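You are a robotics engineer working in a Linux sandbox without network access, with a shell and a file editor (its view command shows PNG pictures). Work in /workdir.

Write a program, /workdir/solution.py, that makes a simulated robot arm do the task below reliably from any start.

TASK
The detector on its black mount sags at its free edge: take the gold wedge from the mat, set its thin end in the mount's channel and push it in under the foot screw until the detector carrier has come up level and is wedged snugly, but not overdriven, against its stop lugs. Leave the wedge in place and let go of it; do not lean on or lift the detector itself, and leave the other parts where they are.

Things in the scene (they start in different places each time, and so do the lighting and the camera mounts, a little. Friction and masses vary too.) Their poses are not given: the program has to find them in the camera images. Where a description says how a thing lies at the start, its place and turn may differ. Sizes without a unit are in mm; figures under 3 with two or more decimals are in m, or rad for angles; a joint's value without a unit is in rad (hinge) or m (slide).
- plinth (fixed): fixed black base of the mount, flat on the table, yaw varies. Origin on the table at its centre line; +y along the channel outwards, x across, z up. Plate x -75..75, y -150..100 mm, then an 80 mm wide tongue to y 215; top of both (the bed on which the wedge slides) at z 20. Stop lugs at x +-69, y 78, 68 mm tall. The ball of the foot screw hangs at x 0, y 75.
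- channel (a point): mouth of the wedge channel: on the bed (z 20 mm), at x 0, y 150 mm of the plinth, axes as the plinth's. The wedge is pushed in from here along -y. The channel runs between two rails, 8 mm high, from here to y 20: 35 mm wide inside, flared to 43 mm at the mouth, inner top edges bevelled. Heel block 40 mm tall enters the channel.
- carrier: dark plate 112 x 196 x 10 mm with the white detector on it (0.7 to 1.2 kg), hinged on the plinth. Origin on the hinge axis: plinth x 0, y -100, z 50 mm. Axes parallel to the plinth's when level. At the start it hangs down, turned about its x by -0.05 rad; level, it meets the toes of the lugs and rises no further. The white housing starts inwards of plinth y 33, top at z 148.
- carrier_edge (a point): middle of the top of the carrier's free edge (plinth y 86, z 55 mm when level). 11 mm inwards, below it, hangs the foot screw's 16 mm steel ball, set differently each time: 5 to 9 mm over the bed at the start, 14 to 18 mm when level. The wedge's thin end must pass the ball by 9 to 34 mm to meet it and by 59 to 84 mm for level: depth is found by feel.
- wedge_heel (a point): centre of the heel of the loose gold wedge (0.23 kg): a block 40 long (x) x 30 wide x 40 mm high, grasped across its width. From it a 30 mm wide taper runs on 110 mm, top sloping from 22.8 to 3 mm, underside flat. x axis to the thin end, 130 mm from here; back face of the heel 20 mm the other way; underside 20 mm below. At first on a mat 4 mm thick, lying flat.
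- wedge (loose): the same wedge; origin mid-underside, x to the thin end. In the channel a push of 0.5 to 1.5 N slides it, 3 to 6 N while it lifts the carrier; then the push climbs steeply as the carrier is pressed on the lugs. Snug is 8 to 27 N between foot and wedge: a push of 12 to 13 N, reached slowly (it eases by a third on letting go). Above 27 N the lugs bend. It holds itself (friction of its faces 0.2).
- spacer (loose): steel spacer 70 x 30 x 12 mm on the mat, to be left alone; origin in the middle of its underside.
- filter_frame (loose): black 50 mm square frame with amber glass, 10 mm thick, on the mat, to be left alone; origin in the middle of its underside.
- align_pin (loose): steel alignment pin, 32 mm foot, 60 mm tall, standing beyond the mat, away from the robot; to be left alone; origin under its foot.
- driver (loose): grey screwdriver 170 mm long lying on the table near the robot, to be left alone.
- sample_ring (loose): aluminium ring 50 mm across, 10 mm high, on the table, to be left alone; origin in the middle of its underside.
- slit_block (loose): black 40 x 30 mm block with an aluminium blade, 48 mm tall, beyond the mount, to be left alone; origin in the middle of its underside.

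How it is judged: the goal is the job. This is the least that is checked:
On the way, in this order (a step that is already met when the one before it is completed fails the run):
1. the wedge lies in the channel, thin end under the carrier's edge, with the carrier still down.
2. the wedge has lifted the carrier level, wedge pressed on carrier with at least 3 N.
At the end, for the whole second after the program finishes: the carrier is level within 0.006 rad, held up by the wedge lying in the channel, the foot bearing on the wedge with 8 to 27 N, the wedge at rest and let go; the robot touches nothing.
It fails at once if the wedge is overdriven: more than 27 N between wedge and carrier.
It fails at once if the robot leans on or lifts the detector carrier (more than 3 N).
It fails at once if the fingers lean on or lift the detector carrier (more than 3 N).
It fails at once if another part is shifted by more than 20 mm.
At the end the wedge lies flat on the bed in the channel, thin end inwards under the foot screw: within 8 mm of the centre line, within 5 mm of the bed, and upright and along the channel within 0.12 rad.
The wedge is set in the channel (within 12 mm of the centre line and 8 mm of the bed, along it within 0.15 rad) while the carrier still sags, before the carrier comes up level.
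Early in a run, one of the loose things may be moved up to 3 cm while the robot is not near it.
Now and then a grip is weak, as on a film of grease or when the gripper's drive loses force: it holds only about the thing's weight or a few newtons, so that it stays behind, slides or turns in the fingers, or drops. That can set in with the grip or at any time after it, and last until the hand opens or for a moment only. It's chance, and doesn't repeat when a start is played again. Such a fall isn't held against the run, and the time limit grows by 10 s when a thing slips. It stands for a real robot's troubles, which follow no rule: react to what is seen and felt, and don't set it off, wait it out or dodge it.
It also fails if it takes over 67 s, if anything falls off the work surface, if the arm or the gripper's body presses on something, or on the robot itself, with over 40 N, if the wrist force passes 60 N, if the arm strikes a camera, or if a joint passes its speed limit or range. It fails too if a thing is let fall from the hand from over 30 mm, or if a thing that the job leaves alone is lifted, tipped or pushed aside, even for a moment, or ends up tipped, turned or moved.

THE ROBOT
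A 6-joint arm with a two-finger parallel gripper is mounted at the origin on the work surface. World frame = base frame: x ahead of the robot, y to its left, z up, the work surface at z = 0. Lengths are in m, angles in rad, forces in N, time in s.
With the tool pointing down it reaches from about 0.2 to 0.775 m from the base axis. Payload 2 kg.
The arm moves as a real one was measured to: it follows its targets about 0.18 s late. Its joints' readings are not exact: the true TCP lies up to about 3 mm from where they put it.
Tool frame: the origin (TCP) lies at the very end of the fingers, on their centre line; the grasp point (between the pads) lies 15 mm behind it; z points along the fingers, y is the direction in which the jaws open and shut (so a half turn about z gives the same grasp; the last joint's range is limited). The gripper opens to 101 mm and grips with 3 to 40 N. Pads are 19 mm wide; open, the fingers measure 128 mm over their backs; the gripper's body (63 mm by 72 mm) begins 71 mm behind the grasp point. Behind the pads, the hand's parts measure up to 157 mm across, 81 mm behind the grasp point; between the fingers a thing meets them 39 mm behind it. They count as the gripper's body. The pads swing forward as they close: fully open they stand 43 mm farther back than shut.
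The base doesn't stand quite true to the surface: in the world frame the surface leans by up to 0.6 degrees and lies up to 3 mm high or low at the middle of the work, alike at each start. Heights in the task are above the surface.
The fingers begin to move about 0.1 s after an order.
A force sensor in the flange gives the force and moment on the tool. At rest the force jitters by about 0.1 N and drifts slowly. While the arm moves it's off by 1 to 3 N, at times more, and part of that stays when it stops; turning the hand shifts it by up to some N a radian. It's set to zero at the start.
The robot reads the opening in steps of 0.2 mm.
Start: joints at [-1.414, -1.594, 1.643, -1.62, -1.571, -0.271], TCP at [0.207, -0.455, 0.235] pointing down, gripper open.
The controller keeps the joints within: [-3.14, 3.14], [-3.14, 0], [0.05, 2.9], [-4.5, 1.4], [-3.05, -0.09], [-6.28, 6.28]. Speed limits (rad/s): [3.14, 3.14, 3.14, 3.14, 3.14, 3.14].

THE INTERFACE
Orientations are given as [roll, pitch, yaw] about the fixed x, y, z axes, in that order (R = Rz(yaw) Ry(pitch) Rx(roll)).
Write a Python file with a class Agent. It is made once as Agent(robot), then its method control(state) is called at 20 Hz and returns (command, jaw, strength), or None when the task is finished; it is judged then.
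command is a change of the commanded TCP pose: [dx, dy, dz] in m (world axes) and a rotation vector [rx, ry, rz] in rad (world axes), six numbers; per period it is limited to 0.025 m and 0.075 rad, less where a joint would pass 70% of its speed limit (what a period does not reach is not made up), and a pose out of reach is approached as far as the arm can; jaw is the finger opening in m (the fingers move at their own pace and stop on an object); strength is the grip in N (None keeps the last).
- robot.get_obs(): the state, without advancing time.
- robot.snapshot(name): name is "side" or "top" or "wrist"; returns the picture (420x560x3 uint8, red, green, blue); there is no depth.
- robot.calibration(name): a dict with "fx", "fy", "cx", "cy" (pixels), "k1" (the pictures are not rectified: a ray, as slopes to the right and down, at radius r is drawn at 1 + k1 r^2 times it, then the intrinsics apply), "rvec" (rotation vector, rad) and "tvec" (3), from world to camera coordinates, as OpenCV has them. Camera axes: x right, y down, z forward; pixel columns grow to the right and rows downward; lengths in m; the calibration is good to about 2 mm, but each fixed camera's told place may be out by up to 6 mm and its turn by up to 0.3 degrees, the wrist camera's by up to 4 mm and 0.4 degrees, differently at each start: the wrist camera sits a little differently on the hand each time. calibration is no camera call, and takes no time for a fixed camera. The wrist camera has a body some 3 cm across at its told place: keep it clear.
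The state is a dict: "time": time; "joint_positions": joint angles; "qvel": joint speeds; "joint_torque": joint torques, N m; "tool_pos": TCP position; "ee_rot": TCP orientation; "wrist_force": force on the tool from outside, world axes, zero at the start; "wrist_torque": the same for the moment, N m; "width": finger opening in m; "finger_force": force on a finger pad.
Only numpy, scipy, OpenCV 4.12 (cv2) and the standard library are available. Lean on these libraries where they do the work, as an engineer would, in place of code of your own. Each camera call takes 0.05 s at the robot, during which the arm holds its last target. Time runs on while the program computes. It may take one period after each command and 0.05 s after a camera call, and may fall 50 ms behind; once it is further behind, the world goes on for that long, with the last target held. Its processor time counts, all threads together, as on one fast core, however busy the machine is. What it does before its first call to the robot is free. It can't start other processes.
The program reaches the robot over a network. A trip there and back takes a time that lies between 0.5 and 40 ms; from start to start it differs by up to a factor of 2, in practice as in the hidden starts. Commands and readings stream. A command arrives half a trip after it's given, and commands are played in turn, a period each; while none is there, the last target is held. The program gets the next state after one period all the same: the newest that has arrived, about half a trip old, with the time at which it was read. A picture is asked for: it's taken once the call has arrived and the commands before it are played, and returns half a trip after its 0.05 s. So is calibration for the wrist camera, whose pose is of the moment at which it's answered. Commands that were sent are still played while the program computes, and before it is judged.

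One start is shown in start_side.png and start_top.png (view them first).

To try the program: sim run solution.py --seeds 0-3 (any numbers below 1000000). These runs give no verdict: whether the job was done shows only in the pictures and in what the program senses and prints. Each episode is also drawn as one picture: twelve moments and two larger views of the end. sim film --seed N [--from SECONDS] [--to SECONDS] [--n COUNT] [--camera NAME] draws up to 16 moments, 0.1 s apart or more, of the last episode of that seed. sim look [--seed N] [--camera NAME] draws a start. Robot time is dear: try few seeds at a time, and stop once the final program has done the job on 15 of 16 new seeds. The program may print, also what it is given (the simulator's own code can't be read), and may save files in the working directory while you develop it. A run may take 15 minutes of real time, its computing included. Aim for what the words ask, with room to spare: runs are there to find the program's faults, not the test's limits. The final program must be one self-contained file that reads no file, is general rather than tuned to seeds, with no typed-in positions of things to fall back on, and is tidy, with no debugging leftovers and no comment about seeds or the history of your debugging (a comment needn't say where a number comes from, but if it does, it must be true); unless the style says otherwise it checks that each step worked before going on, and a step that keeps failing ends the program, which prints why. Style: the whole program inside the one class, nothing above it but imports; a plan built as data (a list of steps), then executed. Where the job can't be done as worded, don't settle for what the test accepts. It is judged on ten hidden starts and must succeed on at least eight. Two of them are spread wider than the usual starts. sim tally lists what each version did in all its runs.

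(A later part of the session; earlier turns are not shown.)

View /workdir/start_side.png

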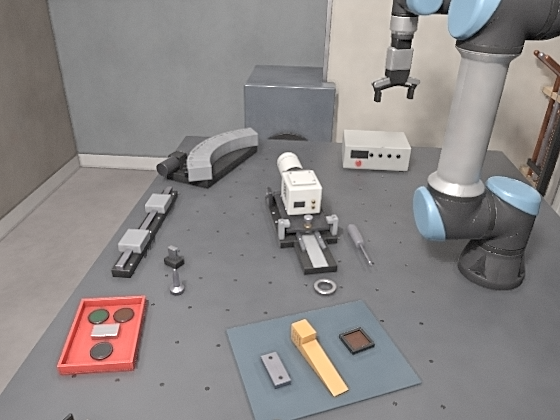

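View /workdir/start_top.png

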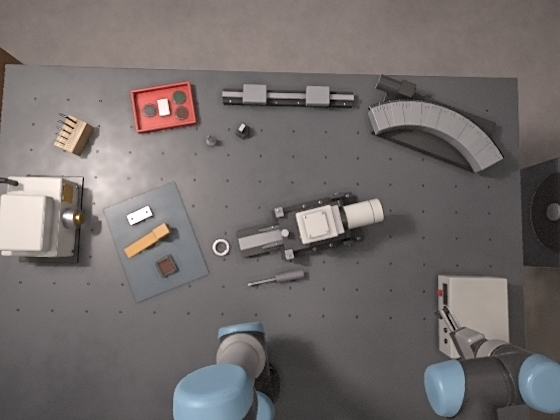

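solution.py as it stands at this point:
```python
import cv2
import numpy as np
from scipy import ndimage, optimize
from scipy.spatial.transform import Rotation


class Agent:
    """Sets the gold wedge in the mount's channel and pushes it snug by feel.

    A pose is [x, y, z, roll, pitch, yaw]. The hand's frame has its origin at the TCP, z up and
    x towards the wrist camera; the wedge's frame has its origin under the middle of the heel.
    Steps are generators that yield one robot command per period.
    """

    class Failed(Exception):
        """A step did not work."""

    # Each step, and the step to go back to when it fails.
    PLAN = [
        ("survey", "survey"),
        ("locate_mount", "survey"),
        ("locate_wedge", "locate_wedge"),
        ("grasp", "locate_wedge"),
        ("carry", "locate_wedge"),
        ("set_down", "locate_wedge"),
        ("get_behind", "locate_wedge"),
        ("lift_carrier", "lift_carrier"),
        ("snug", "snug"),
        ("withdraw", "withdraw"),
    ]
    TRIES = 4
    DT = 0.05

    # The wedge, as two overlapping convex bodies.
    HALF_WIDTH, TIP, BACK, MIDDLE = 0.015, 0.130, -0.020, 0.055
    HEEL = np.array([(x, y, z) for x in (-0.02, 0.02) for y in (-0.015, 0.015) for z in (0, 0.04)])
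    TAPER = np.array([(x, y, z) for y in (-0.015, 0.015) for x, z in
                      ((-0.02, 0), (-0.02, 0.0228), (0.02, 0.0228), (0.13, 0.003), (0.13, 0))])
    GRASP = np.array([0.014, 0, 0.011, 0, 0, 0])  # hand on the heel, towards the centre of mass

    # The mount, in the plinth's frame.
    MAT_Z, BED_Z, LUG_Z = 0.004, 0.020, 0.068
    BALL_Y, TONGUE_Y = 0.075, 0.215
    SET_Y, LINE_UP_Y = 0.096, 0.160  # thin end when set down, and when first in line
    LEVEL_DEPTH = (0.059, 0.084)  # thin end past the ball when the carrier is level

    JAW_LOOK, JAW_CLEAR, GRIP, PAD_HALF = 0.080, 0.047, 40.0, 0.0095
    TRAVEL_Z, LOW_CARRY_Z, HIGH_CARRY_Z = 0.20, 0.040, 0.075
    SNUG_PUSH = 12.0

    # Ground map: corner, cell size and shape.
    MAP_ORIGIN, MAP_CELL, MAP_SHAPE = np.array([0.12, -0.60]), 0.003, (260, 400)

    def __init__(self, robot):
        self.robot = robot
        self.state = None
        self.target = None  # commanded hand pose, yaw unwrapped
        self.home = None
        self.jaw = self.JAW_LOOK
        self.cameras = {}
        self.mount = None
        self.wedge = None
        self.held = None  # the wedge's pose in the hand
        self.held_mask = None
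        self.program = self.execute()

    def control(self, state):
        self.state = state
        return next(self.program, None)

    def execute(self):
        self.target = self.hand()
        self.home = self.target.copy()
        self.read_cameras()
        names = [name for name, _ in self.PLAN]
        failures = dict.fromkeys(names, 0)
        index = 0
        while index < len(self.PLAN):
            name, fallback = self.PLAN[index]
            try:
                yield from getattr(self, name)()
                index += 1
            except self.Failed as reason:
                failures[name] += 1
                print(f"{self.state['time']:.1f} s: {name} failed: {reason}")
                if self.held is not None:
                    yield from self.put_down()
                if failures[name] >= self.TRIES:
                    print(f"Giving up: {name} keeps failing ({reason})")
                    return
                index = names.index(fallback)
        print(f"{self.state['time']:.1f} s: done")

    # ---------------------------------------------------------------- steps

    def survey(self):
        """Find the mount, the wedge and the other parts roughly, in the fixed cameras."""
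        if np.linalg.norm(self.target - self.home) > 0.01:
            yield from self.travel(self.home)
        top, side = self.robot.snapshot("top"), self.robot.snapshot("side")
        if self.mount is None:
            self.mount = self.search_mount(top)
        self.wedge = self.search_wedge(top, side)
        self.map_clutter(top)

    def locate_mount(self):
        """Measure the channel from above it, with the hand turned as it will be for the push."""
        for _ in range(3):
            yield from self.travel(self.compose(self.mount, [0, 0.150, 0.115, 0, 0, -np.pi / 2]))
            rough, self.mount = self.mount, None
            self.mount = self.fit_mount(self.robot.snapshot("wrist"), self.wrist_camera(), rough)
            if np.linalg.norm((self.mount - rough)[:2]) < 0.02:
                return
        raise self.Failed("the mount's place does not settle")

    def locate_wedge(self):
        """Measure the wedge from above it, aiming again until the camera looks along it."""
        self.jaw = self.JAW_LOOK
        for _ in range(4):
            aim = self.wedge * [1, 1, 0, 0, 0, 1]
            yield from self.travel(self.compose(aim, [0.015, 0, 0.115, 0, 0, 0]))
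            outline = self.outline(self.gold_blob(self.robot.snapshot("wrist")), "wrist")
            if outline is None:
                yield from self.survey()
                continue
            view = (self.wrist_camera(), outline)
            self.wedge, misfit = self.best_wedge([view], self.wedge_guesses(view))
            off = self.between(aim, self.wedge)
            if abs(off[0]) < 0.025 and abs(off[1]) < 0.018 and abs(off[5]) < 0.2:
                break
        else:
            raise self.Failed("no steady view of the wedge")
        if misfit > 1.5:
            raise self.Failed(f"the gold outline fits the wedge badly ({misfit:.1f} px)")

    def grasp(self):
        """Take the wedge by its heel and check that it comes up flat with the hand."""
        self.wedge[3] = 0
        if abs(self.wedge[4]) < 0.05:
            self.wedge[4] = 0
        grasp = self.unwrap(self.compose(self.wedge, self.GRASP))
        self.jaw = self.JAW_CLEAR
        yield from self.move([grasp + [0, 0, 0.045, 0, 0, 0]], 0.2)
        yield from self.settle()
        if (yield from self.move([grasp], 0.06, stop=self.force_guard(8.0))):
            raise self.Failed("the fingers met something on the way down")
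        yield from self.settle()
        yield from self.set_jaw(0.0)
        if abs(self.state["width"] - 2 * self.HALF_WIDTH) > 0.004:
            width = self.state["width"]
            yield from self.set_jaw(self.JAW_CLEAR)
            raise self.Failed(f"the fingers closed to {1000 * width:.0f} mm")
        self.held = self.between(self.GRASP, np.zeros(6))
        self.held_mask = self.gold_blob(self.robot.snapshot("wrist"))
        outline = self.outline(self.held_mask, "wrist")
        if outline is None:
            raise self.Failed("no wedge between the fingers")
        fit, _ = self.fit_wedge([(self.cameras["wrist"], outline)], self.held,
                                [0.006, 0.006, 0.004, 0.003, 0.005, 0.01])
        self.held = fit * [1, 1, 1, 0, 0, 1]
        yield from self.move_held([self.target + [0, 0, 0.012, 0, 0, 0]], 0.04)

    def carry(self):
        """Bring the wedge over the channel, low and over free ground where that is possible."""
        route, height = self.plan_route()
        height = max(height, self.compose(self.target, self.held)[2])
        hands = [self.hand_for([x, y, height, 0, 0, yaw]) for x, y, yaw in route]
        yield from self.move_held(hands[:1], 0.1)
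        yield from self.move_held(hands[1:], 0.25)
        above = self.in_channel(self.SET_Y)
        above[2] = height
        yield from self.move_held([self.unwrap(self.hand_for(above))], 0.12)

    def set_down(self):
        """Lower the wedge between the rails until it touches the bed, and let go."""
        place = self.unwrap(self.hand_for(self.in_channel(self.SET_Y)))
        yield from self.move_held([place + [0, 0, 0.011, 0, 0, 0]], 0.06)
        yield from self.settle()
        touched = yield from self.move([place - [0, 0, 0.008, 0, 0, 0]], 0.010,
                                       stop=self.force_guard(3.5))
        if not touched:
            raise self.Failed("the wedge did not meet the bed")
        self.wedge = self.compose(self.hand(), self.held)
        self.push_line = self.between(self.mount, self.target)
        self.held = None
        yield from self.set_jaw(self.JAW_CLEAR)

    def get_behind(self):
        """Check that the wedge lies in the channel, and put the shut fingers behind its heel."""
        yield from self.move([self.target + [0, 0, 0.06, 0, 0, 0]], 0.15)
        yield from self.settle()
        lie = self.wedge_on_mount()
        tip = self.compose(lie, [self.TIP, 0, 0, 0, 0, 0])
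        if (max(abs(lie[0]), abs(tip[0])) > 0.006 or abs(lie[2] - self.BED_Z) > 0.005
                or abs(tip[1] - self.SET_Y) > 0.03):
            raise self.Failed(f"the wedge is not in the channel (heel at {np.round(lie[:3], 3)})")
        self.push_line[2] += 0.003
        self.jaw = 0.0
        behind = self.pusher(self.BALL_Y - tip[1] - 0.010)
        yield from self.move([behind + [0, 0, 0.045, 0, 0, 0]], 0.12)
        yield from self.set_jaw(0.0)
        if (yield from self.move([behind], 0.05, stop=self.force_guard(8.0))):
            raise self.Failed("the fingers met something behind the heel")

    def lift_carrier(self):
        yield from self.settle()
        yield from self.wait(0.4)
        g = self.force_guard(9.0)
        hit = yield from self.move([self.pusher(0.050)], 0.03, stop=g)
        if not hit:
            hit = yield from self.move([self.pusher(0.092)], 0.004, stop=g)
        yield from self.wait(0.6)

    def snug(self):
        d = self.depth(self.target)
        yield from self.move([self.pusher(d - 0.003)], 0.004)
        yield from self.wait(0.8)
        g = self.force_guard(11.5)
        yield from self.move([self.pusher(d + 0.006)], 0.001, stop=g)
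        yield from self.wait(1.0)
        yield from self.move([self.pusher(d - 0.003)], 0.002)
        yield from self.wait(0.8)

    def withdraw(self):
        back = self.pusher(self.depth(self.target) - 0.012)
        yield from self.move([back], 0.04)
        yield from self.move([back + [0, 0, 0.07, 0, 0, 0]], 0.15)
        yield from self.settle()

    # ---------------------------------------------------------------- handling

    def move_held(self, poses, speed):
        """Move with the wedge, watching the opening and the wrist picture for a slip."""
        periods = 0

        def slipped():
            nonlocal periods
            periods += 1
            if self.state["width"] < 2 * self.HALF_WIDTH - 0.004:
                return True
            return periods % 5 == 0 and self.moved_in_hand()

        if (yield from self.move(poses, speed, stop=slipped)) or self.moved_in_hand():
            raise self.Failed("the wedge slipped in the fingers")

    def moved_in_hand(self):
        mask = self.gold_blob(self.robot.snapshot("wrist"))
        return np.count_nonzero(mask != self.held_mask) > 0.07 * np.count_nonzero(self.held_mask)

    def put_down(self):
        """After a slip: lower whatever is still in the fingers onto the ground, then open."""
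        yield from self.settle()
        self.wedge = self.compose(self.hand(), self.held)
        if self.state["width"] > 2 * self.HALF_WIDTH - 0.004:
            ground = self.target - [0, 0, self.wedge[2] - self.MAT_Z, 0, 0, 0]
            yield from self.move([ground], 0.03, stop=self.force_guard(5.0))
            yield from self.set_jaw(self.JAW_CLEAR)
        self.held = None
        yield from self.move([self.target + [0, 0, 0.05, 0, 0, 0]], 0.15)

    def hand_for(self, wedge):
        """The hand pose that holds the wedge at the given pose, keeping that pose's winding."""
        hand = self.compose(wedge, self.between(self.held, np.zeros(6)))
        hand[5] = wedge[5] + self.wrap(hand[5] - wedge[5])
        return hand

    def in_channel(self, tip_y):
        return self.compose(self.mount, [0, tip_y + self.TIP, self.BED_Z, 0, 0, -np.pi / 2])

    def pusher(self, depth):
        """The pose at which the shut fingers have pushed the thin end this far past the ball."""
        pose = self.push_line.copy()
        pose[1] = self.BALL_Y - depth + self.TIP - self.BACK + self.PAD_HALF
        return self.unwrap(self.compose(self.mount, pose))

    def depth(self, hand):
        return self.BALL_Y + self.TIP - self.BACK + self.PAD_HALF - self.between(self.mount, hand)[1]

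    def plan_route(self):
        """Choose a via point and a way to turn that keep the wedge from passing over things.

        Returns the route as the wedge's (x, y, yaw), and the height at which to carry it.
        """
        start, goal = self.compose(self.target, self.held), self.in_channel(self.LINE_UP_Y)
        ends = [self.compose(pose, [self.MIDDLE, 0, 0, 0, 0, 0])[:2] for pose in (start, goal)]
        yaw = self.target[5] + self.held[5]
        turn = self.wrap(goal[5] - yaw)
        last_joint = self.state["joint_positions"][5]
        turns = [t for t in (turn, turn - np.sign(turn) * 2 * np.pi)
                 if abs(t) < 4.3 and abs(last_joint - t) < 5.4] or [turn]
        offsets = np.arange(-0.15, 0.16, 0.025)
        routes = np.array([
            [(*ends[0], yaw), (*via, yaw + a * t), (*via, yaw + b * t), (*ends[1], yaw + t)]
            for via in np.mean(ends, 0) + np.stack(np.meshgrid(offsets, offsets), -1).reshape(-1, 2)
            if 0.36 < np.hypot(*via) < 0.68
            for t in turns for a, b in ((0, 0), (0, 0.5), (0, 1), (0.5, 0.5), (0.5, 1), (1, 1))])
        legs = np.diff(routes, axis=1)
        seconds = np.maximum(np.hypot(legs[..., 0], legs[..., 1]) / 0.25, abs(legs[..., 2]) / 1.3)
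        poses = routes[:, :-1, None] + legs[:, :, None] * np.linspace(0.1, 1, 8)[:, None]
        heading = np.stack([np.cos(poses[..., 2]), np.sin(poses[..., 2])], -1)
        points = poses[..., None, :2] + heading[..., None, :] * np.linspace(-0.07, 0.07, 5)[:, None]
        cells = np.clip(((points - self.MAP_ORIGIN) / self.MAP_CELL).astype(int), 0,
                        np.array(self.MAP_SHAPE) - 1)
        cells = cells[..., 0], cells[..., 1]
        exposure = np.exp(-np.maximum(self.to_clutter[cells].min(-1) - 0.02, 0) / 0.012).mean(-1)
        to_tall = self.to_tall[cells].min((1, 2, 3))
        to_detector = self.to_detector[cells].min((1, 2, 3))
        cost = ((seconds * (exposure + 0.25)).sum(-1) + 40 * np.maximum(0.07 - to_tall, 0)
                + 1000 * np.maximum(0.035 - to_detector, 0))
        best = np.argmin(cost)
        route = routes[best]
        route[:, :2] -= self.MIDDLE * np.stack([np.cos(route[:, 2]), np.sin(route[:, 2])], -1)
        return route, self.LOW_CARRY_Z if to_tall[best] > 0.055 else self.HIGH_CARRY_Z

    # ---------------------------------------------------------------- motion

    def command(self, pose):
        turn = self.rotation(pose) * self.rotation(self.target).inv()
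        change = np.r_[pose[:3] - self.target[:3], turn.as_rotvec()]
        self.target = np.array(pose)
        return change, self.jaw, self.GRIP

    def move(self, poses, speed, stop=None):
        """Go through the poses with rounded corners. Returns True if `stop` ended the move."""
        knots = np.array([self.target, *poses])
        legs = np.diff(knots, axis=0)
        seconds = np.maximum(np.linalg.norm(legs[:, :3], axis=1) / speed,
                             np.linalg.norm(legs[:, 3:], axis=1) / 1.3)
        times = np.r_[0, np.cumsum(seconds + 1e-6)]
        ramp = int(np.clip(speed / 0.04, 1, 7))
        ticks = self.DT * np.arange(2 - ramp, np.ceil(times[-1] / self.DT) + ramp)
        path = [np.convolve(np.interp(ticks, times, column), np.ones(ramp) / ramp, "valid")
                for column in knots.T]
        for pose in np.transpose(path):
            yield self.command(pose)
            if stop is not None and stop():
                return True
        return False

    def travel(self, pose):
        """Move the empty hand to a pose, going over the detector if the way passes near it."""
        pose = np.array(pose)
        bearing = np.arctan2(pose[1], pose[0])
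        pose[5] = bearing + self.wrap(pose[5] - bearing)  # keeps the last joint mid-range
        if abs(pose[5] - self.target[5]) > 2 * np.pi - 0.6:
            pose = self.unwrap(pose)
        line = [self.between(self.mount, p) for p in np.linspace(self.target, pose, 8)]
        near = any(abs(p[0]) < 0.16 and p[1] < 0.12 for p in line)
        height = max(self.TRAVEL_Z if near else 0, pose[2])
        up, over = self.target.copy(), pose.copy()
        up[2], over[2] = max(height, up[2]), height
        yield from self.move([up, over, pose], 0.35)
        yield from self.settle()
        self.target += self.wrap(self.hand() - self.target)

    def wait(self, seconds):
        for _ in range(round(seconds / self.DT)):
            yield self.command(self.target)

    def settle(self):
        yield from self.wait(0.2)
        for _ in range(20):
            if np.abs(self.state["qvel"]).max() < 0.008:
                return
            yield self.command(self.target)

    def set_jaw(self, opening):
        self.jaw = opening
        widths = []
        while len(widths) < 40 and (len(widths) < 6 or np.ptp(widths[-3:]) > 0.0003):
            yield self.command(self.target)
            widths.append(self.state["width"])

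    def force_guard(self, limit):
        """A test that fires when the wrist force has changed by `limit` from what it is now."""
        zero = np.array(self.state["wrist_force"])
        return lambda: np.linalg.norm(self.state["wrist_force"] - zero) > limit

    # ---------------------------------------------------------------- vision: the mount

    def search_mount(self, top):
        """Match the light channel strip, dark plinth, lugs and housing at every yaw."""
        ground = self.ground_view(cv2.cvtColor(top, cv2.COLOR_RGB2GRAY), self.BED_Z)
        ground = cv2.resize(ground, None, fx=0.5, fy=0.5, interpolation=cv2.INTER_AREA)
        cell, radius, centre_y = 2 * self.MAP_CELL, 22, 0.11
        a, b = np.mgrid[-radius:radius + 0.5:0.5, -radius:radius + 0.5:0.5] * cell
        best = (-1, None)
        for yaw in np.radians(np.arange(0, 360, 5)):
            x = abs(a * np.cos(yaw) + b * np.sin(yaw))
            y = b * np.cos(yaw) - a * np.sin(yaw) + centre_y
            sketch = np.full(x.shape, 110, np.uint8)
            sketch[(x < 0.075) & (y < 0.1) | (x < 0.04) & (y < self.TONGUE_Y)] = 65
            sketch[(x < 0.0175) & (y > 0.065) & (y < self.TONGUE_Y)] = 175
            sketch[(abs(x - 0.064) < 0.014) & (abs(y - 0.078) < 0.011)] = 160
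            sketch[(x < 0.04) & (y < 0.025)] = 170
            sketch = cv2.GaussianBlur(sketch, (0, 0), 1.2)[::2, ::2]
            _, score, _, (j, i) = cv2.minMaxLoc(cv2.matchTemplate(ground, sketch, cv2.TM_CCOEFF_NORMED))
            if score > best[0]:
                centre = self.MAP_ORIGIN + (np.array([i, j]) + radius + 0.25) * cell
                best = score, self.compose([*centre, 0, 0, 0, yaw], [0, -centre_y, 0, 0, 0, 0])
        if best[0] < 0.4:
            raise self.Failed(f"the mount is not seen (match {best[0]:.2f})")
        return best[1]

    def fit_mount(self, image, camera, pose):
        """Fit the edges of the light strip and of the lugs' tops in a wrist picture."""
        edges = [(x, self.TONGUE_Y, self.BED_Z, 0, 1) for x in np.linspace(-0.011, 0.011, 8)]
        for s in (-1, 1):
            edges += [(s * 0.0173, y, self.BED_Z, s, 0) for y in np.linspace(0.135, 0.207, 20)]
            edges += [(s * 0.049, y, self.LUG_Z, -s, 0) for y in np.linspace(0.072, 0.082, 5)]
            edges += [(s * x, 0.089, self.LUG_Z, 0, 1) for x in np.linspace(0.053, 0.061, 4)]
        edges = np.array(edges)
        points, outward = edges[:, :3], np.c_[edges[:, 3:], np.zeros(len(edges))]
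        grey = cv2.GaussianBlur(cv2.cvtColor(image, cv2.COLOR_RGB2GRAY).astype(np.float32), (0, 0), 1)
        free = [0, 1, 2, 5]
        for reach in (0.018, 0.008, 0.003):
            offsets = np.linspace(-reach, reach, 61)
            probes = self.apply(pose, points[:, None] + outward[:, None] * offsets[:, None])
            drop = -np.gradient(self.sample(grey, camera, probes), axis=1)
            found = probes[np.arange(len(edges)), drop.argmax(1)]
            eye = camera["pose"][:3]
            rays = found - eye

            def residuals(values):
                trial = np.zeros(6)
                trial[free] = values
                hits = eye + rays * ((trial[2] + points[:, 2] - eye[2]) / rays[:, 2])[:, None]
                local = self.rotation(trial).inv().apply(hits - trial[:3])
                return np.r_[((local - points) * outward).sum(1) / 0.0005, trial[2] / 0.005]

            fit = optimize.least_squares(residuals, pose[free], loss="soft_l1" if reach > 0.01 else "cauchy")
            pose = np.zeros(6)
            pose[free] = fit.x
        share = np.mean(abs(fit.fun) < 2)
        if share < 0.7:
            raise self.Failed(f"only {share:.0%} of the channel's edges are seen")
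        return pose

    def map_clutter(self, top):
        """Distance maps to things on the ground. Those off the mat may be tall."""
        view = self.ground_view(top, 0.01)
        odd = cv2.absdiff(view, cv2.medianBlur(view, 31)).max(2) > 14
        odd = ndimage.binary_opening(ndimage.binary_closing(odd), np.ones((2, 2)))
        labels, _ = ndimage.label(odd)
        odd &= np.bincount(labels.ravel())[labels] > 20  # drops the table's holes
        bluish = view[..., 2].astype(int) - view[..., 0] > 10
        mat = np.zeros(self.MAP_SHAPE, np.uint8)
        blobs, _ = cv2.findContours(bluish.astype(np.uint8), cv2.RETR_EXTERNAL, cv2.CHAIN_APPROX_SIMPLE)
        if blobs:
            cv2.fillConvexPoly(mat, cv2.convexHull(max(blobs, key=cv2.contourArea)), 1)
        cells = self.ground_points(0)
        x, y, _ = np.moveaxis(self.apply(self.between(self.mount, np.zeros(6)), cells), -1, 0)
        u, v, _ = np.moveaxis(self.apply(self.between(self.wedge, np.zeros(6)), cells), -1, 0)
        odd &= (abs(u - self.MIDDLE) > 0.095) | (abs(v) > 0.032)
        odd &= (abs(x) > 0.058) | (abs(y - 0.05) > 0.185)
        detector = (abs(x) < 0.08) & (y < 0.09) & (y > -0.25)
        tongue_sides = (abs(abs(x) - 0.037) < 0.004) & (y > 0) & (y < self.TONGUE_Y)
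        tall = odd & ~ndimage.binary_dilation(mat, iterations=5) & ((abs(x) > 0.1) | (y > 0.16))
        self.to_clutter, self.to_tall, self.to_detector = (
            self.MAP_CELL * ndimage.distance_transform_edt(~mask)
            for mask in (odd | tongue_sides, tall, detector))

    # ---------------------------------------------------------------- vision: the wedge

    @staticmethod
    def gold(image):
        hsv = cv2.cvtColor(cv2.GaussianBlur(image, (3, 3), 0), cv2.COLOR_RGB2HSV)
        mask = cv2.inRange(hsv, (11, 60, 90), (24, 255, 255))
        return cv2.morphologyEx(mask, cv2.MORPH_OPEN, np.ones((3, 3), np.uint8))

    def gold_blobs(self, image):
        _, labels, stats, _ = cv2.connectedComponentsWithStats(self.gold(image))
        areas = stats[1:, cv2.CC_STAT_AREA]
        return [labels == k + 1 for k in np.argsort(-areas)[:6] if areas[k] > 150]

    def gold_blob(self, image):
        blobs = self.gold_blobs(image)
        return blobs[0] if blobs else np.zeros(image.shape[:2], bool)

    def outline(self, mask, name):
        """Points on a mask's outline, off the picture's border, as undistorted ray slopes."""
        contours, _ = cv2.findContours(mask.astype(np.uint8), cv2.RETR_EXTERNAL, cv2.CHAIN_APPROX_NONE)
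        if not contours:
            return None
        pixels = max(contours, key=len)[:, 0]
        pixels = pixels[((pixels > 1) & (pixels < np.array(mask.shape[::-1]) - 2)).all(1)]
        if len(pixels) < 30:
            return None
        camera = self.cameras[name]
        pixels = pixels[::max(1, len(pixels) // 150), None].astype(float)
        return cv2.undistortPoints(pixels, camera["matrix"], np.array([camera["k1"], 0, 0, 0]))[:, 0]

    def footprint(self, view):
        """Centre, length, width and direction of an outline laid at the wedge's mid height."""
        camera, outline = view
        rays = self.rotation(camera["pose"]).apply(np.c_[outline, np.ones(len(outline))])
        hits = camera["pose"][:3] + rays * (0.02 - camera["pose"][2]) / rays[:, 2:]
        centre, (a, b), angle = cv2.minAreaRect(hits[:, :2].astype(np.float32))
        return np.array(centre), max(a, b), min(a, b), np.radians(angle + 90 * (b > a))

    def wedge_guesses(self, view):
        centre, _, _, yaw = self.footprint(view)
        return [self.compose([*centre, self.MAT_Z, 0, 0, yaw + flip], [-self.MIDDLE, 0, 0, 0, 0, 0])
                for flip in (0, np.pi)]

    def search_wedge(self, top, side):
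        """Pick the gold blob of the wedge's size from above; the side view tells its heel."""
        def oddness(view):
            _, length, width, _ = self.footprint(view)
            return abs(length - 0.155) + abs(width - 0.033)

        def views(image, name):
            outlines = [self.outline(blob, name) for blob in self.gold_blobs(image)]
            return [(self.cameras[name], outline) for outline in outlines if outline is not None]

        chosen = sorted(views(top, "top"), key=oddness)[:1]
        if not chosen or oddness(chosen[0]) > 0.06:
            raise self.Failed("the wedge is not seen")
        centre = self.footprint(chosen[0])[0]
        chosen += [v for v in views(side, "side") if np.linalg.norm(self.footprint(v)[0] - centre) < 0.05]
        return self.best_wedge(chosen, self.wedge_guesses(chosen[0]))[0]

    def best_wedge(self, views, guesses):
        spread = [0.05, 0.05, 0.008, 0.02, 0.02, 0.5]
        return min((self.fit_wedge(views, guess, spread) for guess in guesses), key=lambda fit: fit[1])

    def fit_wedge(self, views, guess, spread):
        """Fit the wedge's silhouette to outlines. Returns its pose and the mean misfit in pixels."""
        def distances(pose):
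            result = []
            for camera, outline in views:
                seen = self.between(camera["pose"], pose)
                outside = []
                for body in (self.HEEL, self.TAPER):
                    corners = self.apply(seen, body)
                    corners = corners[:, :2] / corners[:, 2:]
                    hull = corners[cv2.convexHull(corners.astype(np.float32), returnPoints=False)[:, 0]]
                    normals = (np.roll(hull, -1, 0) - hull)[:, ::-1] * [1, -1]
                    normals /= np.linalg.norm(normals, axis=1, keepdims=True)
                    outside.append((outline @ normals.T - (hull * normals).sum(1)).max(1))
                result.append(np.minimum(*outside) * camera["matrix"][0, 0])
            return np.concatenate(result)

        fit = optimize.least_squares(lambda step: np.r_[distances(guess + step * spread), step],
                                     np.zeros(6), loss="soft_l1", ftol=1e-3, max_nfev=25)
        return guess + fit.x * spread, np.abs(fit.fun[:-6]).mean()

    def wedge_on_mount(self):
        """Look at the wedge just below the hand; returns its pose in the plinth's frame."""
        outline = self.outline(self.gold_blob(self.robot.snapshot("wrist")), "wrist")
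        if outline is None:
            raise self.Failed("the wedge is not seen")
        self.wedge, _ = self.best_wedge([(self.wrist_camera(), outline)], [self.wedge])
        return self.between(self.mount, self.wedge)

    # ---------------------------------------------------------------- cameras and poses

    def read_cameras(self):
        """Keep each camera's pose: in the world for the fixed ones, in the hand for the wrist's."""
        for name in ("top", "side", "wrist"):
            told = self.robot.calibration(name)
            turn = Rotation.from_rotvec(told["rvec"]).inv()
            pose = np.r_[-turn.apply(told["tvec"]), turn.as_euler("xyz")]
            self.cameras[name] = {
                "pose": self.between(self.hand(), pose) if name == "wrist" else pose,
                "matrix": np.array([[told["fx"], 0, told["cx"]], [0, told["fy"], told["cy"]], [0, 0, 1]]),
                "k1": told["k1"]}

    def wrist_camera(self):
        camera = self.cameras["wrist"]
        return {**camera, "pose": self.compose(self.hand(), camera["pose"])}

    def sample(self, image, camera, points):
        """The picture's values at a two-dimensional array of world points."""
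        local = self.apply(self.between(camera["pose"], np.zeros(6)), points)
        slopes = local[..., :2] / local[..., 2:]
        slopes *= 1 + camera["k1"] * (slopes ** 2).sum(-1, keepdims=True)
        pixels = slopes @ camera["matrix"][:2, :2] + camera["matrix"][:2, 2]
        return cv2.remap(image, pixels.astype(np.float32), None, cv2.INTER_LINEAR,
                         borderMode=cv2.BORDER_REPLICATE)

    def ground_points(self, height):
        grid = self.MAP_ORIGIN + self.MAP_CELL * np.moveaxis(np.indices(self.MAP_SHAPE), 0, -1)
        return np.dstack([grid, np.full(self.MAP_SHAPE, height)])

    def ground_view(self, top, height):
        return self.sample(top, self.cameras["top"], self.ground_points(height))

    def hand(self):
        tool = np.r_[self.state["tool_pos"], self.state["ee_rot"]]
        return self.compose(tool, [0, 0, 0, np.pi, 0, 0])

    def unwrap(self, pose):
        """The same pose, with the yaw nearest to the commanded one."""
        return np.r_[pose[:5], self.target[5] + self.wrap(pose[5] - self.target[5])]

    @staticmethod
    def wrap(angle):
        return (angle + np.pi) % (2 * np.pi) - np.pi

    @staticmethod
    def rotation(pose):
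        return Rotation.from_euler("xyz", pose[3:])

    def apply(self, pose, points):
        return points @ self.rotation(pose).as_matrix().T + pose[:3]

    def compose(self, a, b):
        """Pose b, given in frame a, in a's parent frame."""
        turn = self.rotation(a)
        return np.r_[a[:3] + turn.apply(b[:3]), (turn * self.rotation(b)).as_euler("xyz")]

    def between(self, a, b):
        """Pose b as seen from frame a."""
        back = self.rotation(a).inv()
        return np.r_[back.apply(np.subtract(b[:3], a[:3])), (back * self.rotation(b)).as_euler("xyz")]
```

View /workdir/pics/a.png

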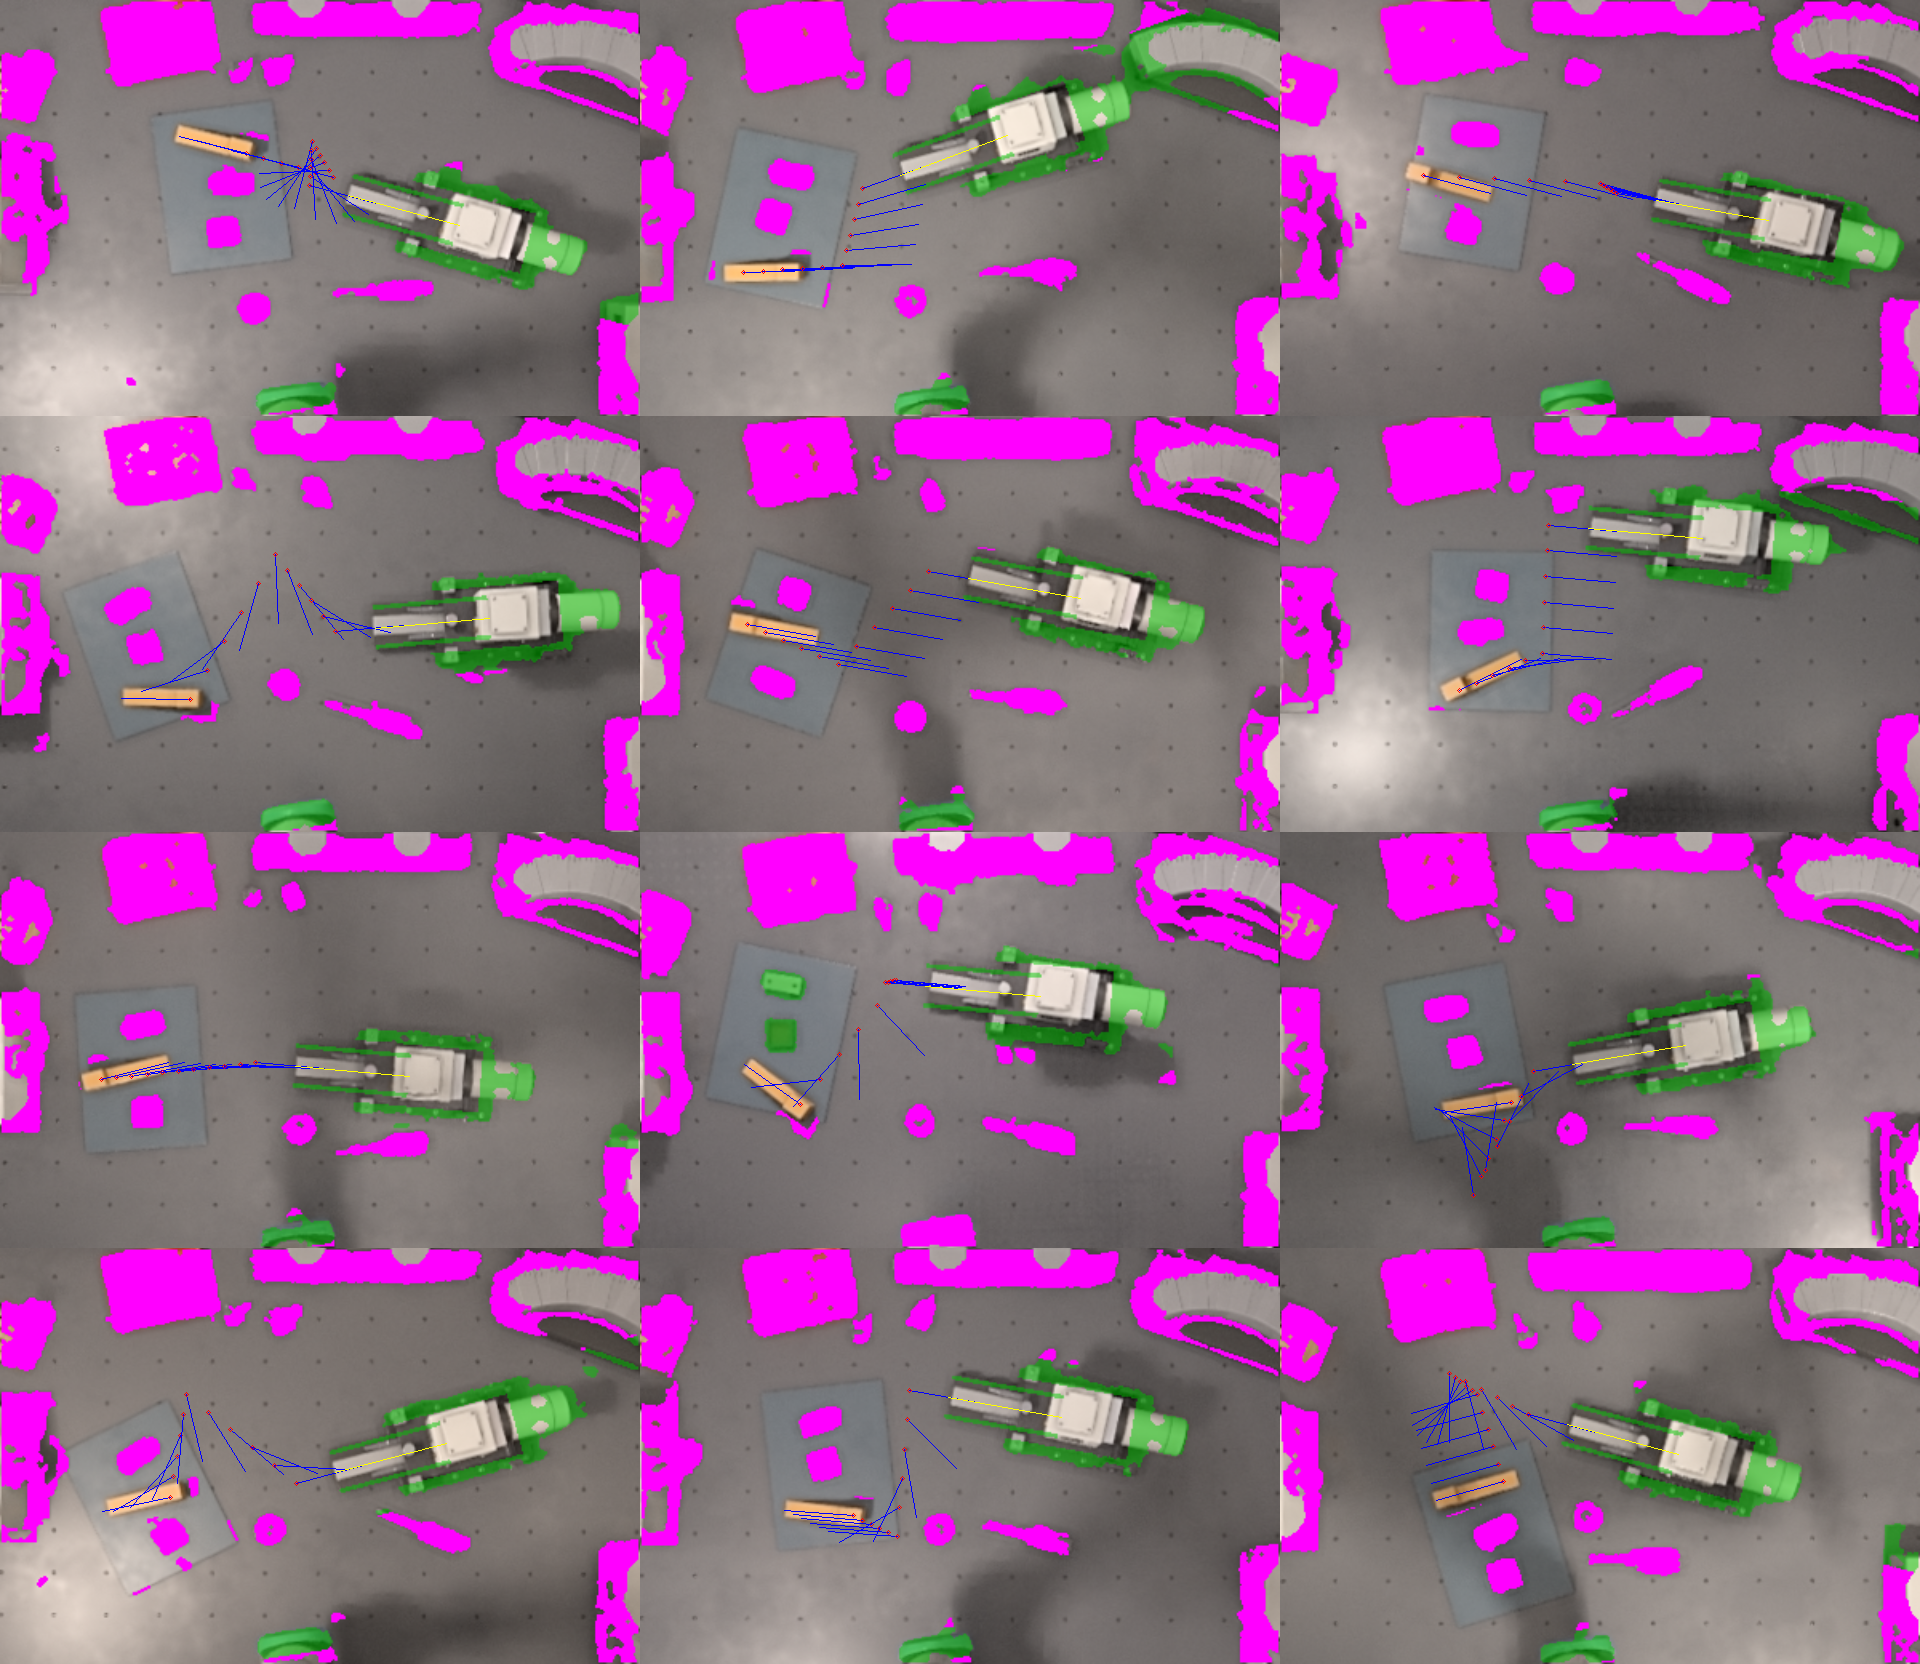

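```bash
cd /workdir; python3 - <<'E'
s=open('solution.py').read()
def rep(a,b):
    global s
    assert a in s,a
    s=s.replace(a,b)
rep('''        bluish = view[..., 2].astype(int) - view[..., 0] > 10
''','''        blueness = cv2.blur(view[..., 2].astype(np.float32) - view[..., 0], (3, 3))
        bluish = blueness > np.median(blueness) + 9
''')
rep('''        return self.best_wedge(chosen, self.wedge_guesses(chosen[0]))[0]

    def best_wedge(self, views, guesses):
        spread = [0.05, 0.05, 0.008, 0.02, 0.02, 0.5]
        return''','''        fits = [[self.fit_wedge([view], guess, [0.05, 0.05, 0, 0, 0, 0.5]) for view in chosen]
                for guess in self.wedge_guesses(chosen[0])]
        return min(fits, key=lambda each: sum(misfit for _, misfit in each))[0][0]

    def best_wedge(self, views, guesses, tilt=0.0):
        spread = [0.05, 0.05, 0.008, tilt, tilt, 0.5]
        return''')
open('solution.py','w').write(s)
E
python3 off.py
cat > mkdbg.py <<'E'
import sys
s=open('solution.py').read().replace('class Agent:','class Base:')
s+='''

import pickle,time
np.set_printoptions(precision=4,suppress=True,linewidth=170)
class Spy:
    def __init__(s,r,a): s.r=r; s.a=a
    def calibration(s,n): return s.r.calibration(n)
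    def snapshot(s,n):
        im=s.r.snapshot(n); s.a.pics.append((s.a.cur,n,s.a.state,im)); return im
class Agent(Base):
    def __init__(s,robot):
        s.pics=[]; s.log=[]; s.cur=''; s.xs=[]
        super().__init__(Spy(robot,s))
        for name,_ in s.PLAN: setattr(s,name,s.wrapstep(name,getattr(s,name)))
    def wrapstep(s,name,f):
        def g():
            s.cur=name
            yield from f()
            x={'locate_mount':s.mount,'locate_wedge':s.wedge,'grasp':s.held}.get(name,'')
            if name=='carry': x=(np.round(max(s.xs or [0]),3),s.target[2])
            if name=='set_down': x=s.between(s.mount,s.wedge)
            if name=='get_behind': x=s.between(s.mount,s.wedge)
            if name not in('survey','withdraw'): print(f"  {s.state['time']:.1f} {name}",x)
        return g
    def moved_in_hand(s):
        r=super().moved_in_hand()
        m=s.gold_blob(s.pics[-1][3]); s.xs.append(np.count_nonzero(m!=s.held_mask)/np.count_nonzero(s.held_mask))
        return r
    def control(s,st):
        r=super().control(st)
        s.log.append((s.cur,st,s.target.copy()))
        if r is not None: r=s.inject(r)
        if r is None:
            for n in('wrist','side'): s.robot.snapshot(n)
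            fn='r_%d'%(abs(hash(tuple(s.cameras['top']['pose'])))%100000); print(fn,'xor',np.round(sorted(s.xs)[-3:],3))
            pickle.dump(dict(log=s.log,pics=s.pics,cams=s.cameras,mount=s.mount,xs=s.xs),open(f'/workdir/data/{fn}.pkl','wb'))
        return r
    def inject(s,r): return r
'''
if len(sys.argv)>1: s+=open(sys.argv[1]).read()
open('dbg.py','w').write(s)
E
python3 mkdbg.py; sim run dbg.py --seeds 0
```

```text
[ 0.477  -0.2608 -0.2618] [0.6174 0.1433 0.004  0.     0.     1.3244] 0.04 [0.1182 0.0588 0.0409 0.0239]
[ 0.6451 -0.0899  0.3491] [0.389  0.3128 0.004  0.     0.     1.592 ] 0.04 [0.097  0.0459 0.0384 0.034 ]
[ 0.4864 -0.3168 -0.1745] [ 0.5696  0.3285  0.004   0.      0.     -1.8392] 0.075 [0.1208 0.0348 0.0405 0.0155]
[ 0.5211 -0.3181  0.0873] [0.37   0.2417 0.004  0.     0.     1.5564] 0.04 [0.1106 0.0504 0.043  0.0294]
[ 0.5584 -0.2268 -0.1745] [ 0.5072  0.3968  0.004   0.      0.     -1.7507] 0.04 [0.1217 0.0392 0.0449 0.013 ]
[ 0.6699 -0.1921 -0.0873] [ 0.3872  0.2638  0.004   0.      0.     -1.1092] 0.075 [0.1088 0.0443 0.0442 0.015 ]
[ 0.4419 -0.1681 -0.0873] [ 0.4343  0.4103  0.004   0.      0.     -1.3255] 0.04 [0.1093 0.0477 0.0464 0.0138]
[ 0.5919 -0.1501 -0.0873] [0.386  0.2985 0.004  0.     0.     0.9319] 0.04 [0.0939 0.0433 0.0424 0.0266]
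[ 0.5006 -0.1608  0.1745] [0.3979 0.1663 0.004  0.     0.     1.7419] 0.04 [0.0943 0.0526 0.0468 0.03  ]
[ 0.534  -0.2368  0.2618] [0.4391 0.2735 0.004  0.     0.     1.7943] 0.075 [0.1086 0.0547 0.0457 0.028 ]
[ 0.5824 -0.1908 -0.1745] [0.396  0.1981 0.004  0.     0.     1.4636] 0.04 [0.1    0.0485 0.0455 0.0376]
[ 0.513  -0.1468 -0.2618] [ 0.4314  0.2799  0.004   0.      0.     -1.2861] 0.04 [0.1099 0.0549 0.0512 0.0148]
[ 0.467  -0.2577  0.0012  0.      0.     -0.2927]
[ 0.4663 -0.2588  0.0027  0.      0.     -0.2938]
[(array([0.604 , 0.1422, 0.004 , 0.    , 0.    , 1.2932]), np.float64(1.7571771687112074)), (array([ 0.6397,  0.2371,  0.0176,  0.    ,  0.    , -1.9421]), np.float64(4.016106932656059))]
[(array([0.6093, 0.1414, 0.0079, 0.    , 0.    , 1.3115]), np.float64(0.4717529869847488)), (array([ 0.6342,  0.2487,  0.0388,  0.    ,  0.    , -1.7984]), np.float64(3.0350837609785923))]
seed 0: ran (38.23 s, 0.09 s of it while the program computed)
  peaks (forces smoothed over 0.04 s; joint_speed as a share of its limit): {'wrist_N': 13.53, 'joint_speed': 0.44}
  printed:
      2.6 locate_mount [ 0.4668 -0.2591  0.0032  0.      0.     -0.2922]
      5.8 locate_wedge [0.6094 0.1412 0.0081 0.     0.     1.3124]
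      8.8 grasp [-0.0134 -0.0011 -0.0122  0.     -0.      0.0002]
      13.4 carry (np.float64(0.046), np.float64(0.052166435046207216))
      15.5 set_down [-0.0001  0.2261  0.0212 -0.0004  0.     -1.57  ]
      18.3 get_behind [ 0.0001  0.2265  0.0239 -0.0004  0.     -1.571 ]
      26.3 lift_carrier 
      35.5 snug 
    36.8 s: done
    r_40017 xor [0.039 0.044 0.046]
seed 0 drawn, picture: /workdir/pics/film_14_0.png
1 run
```

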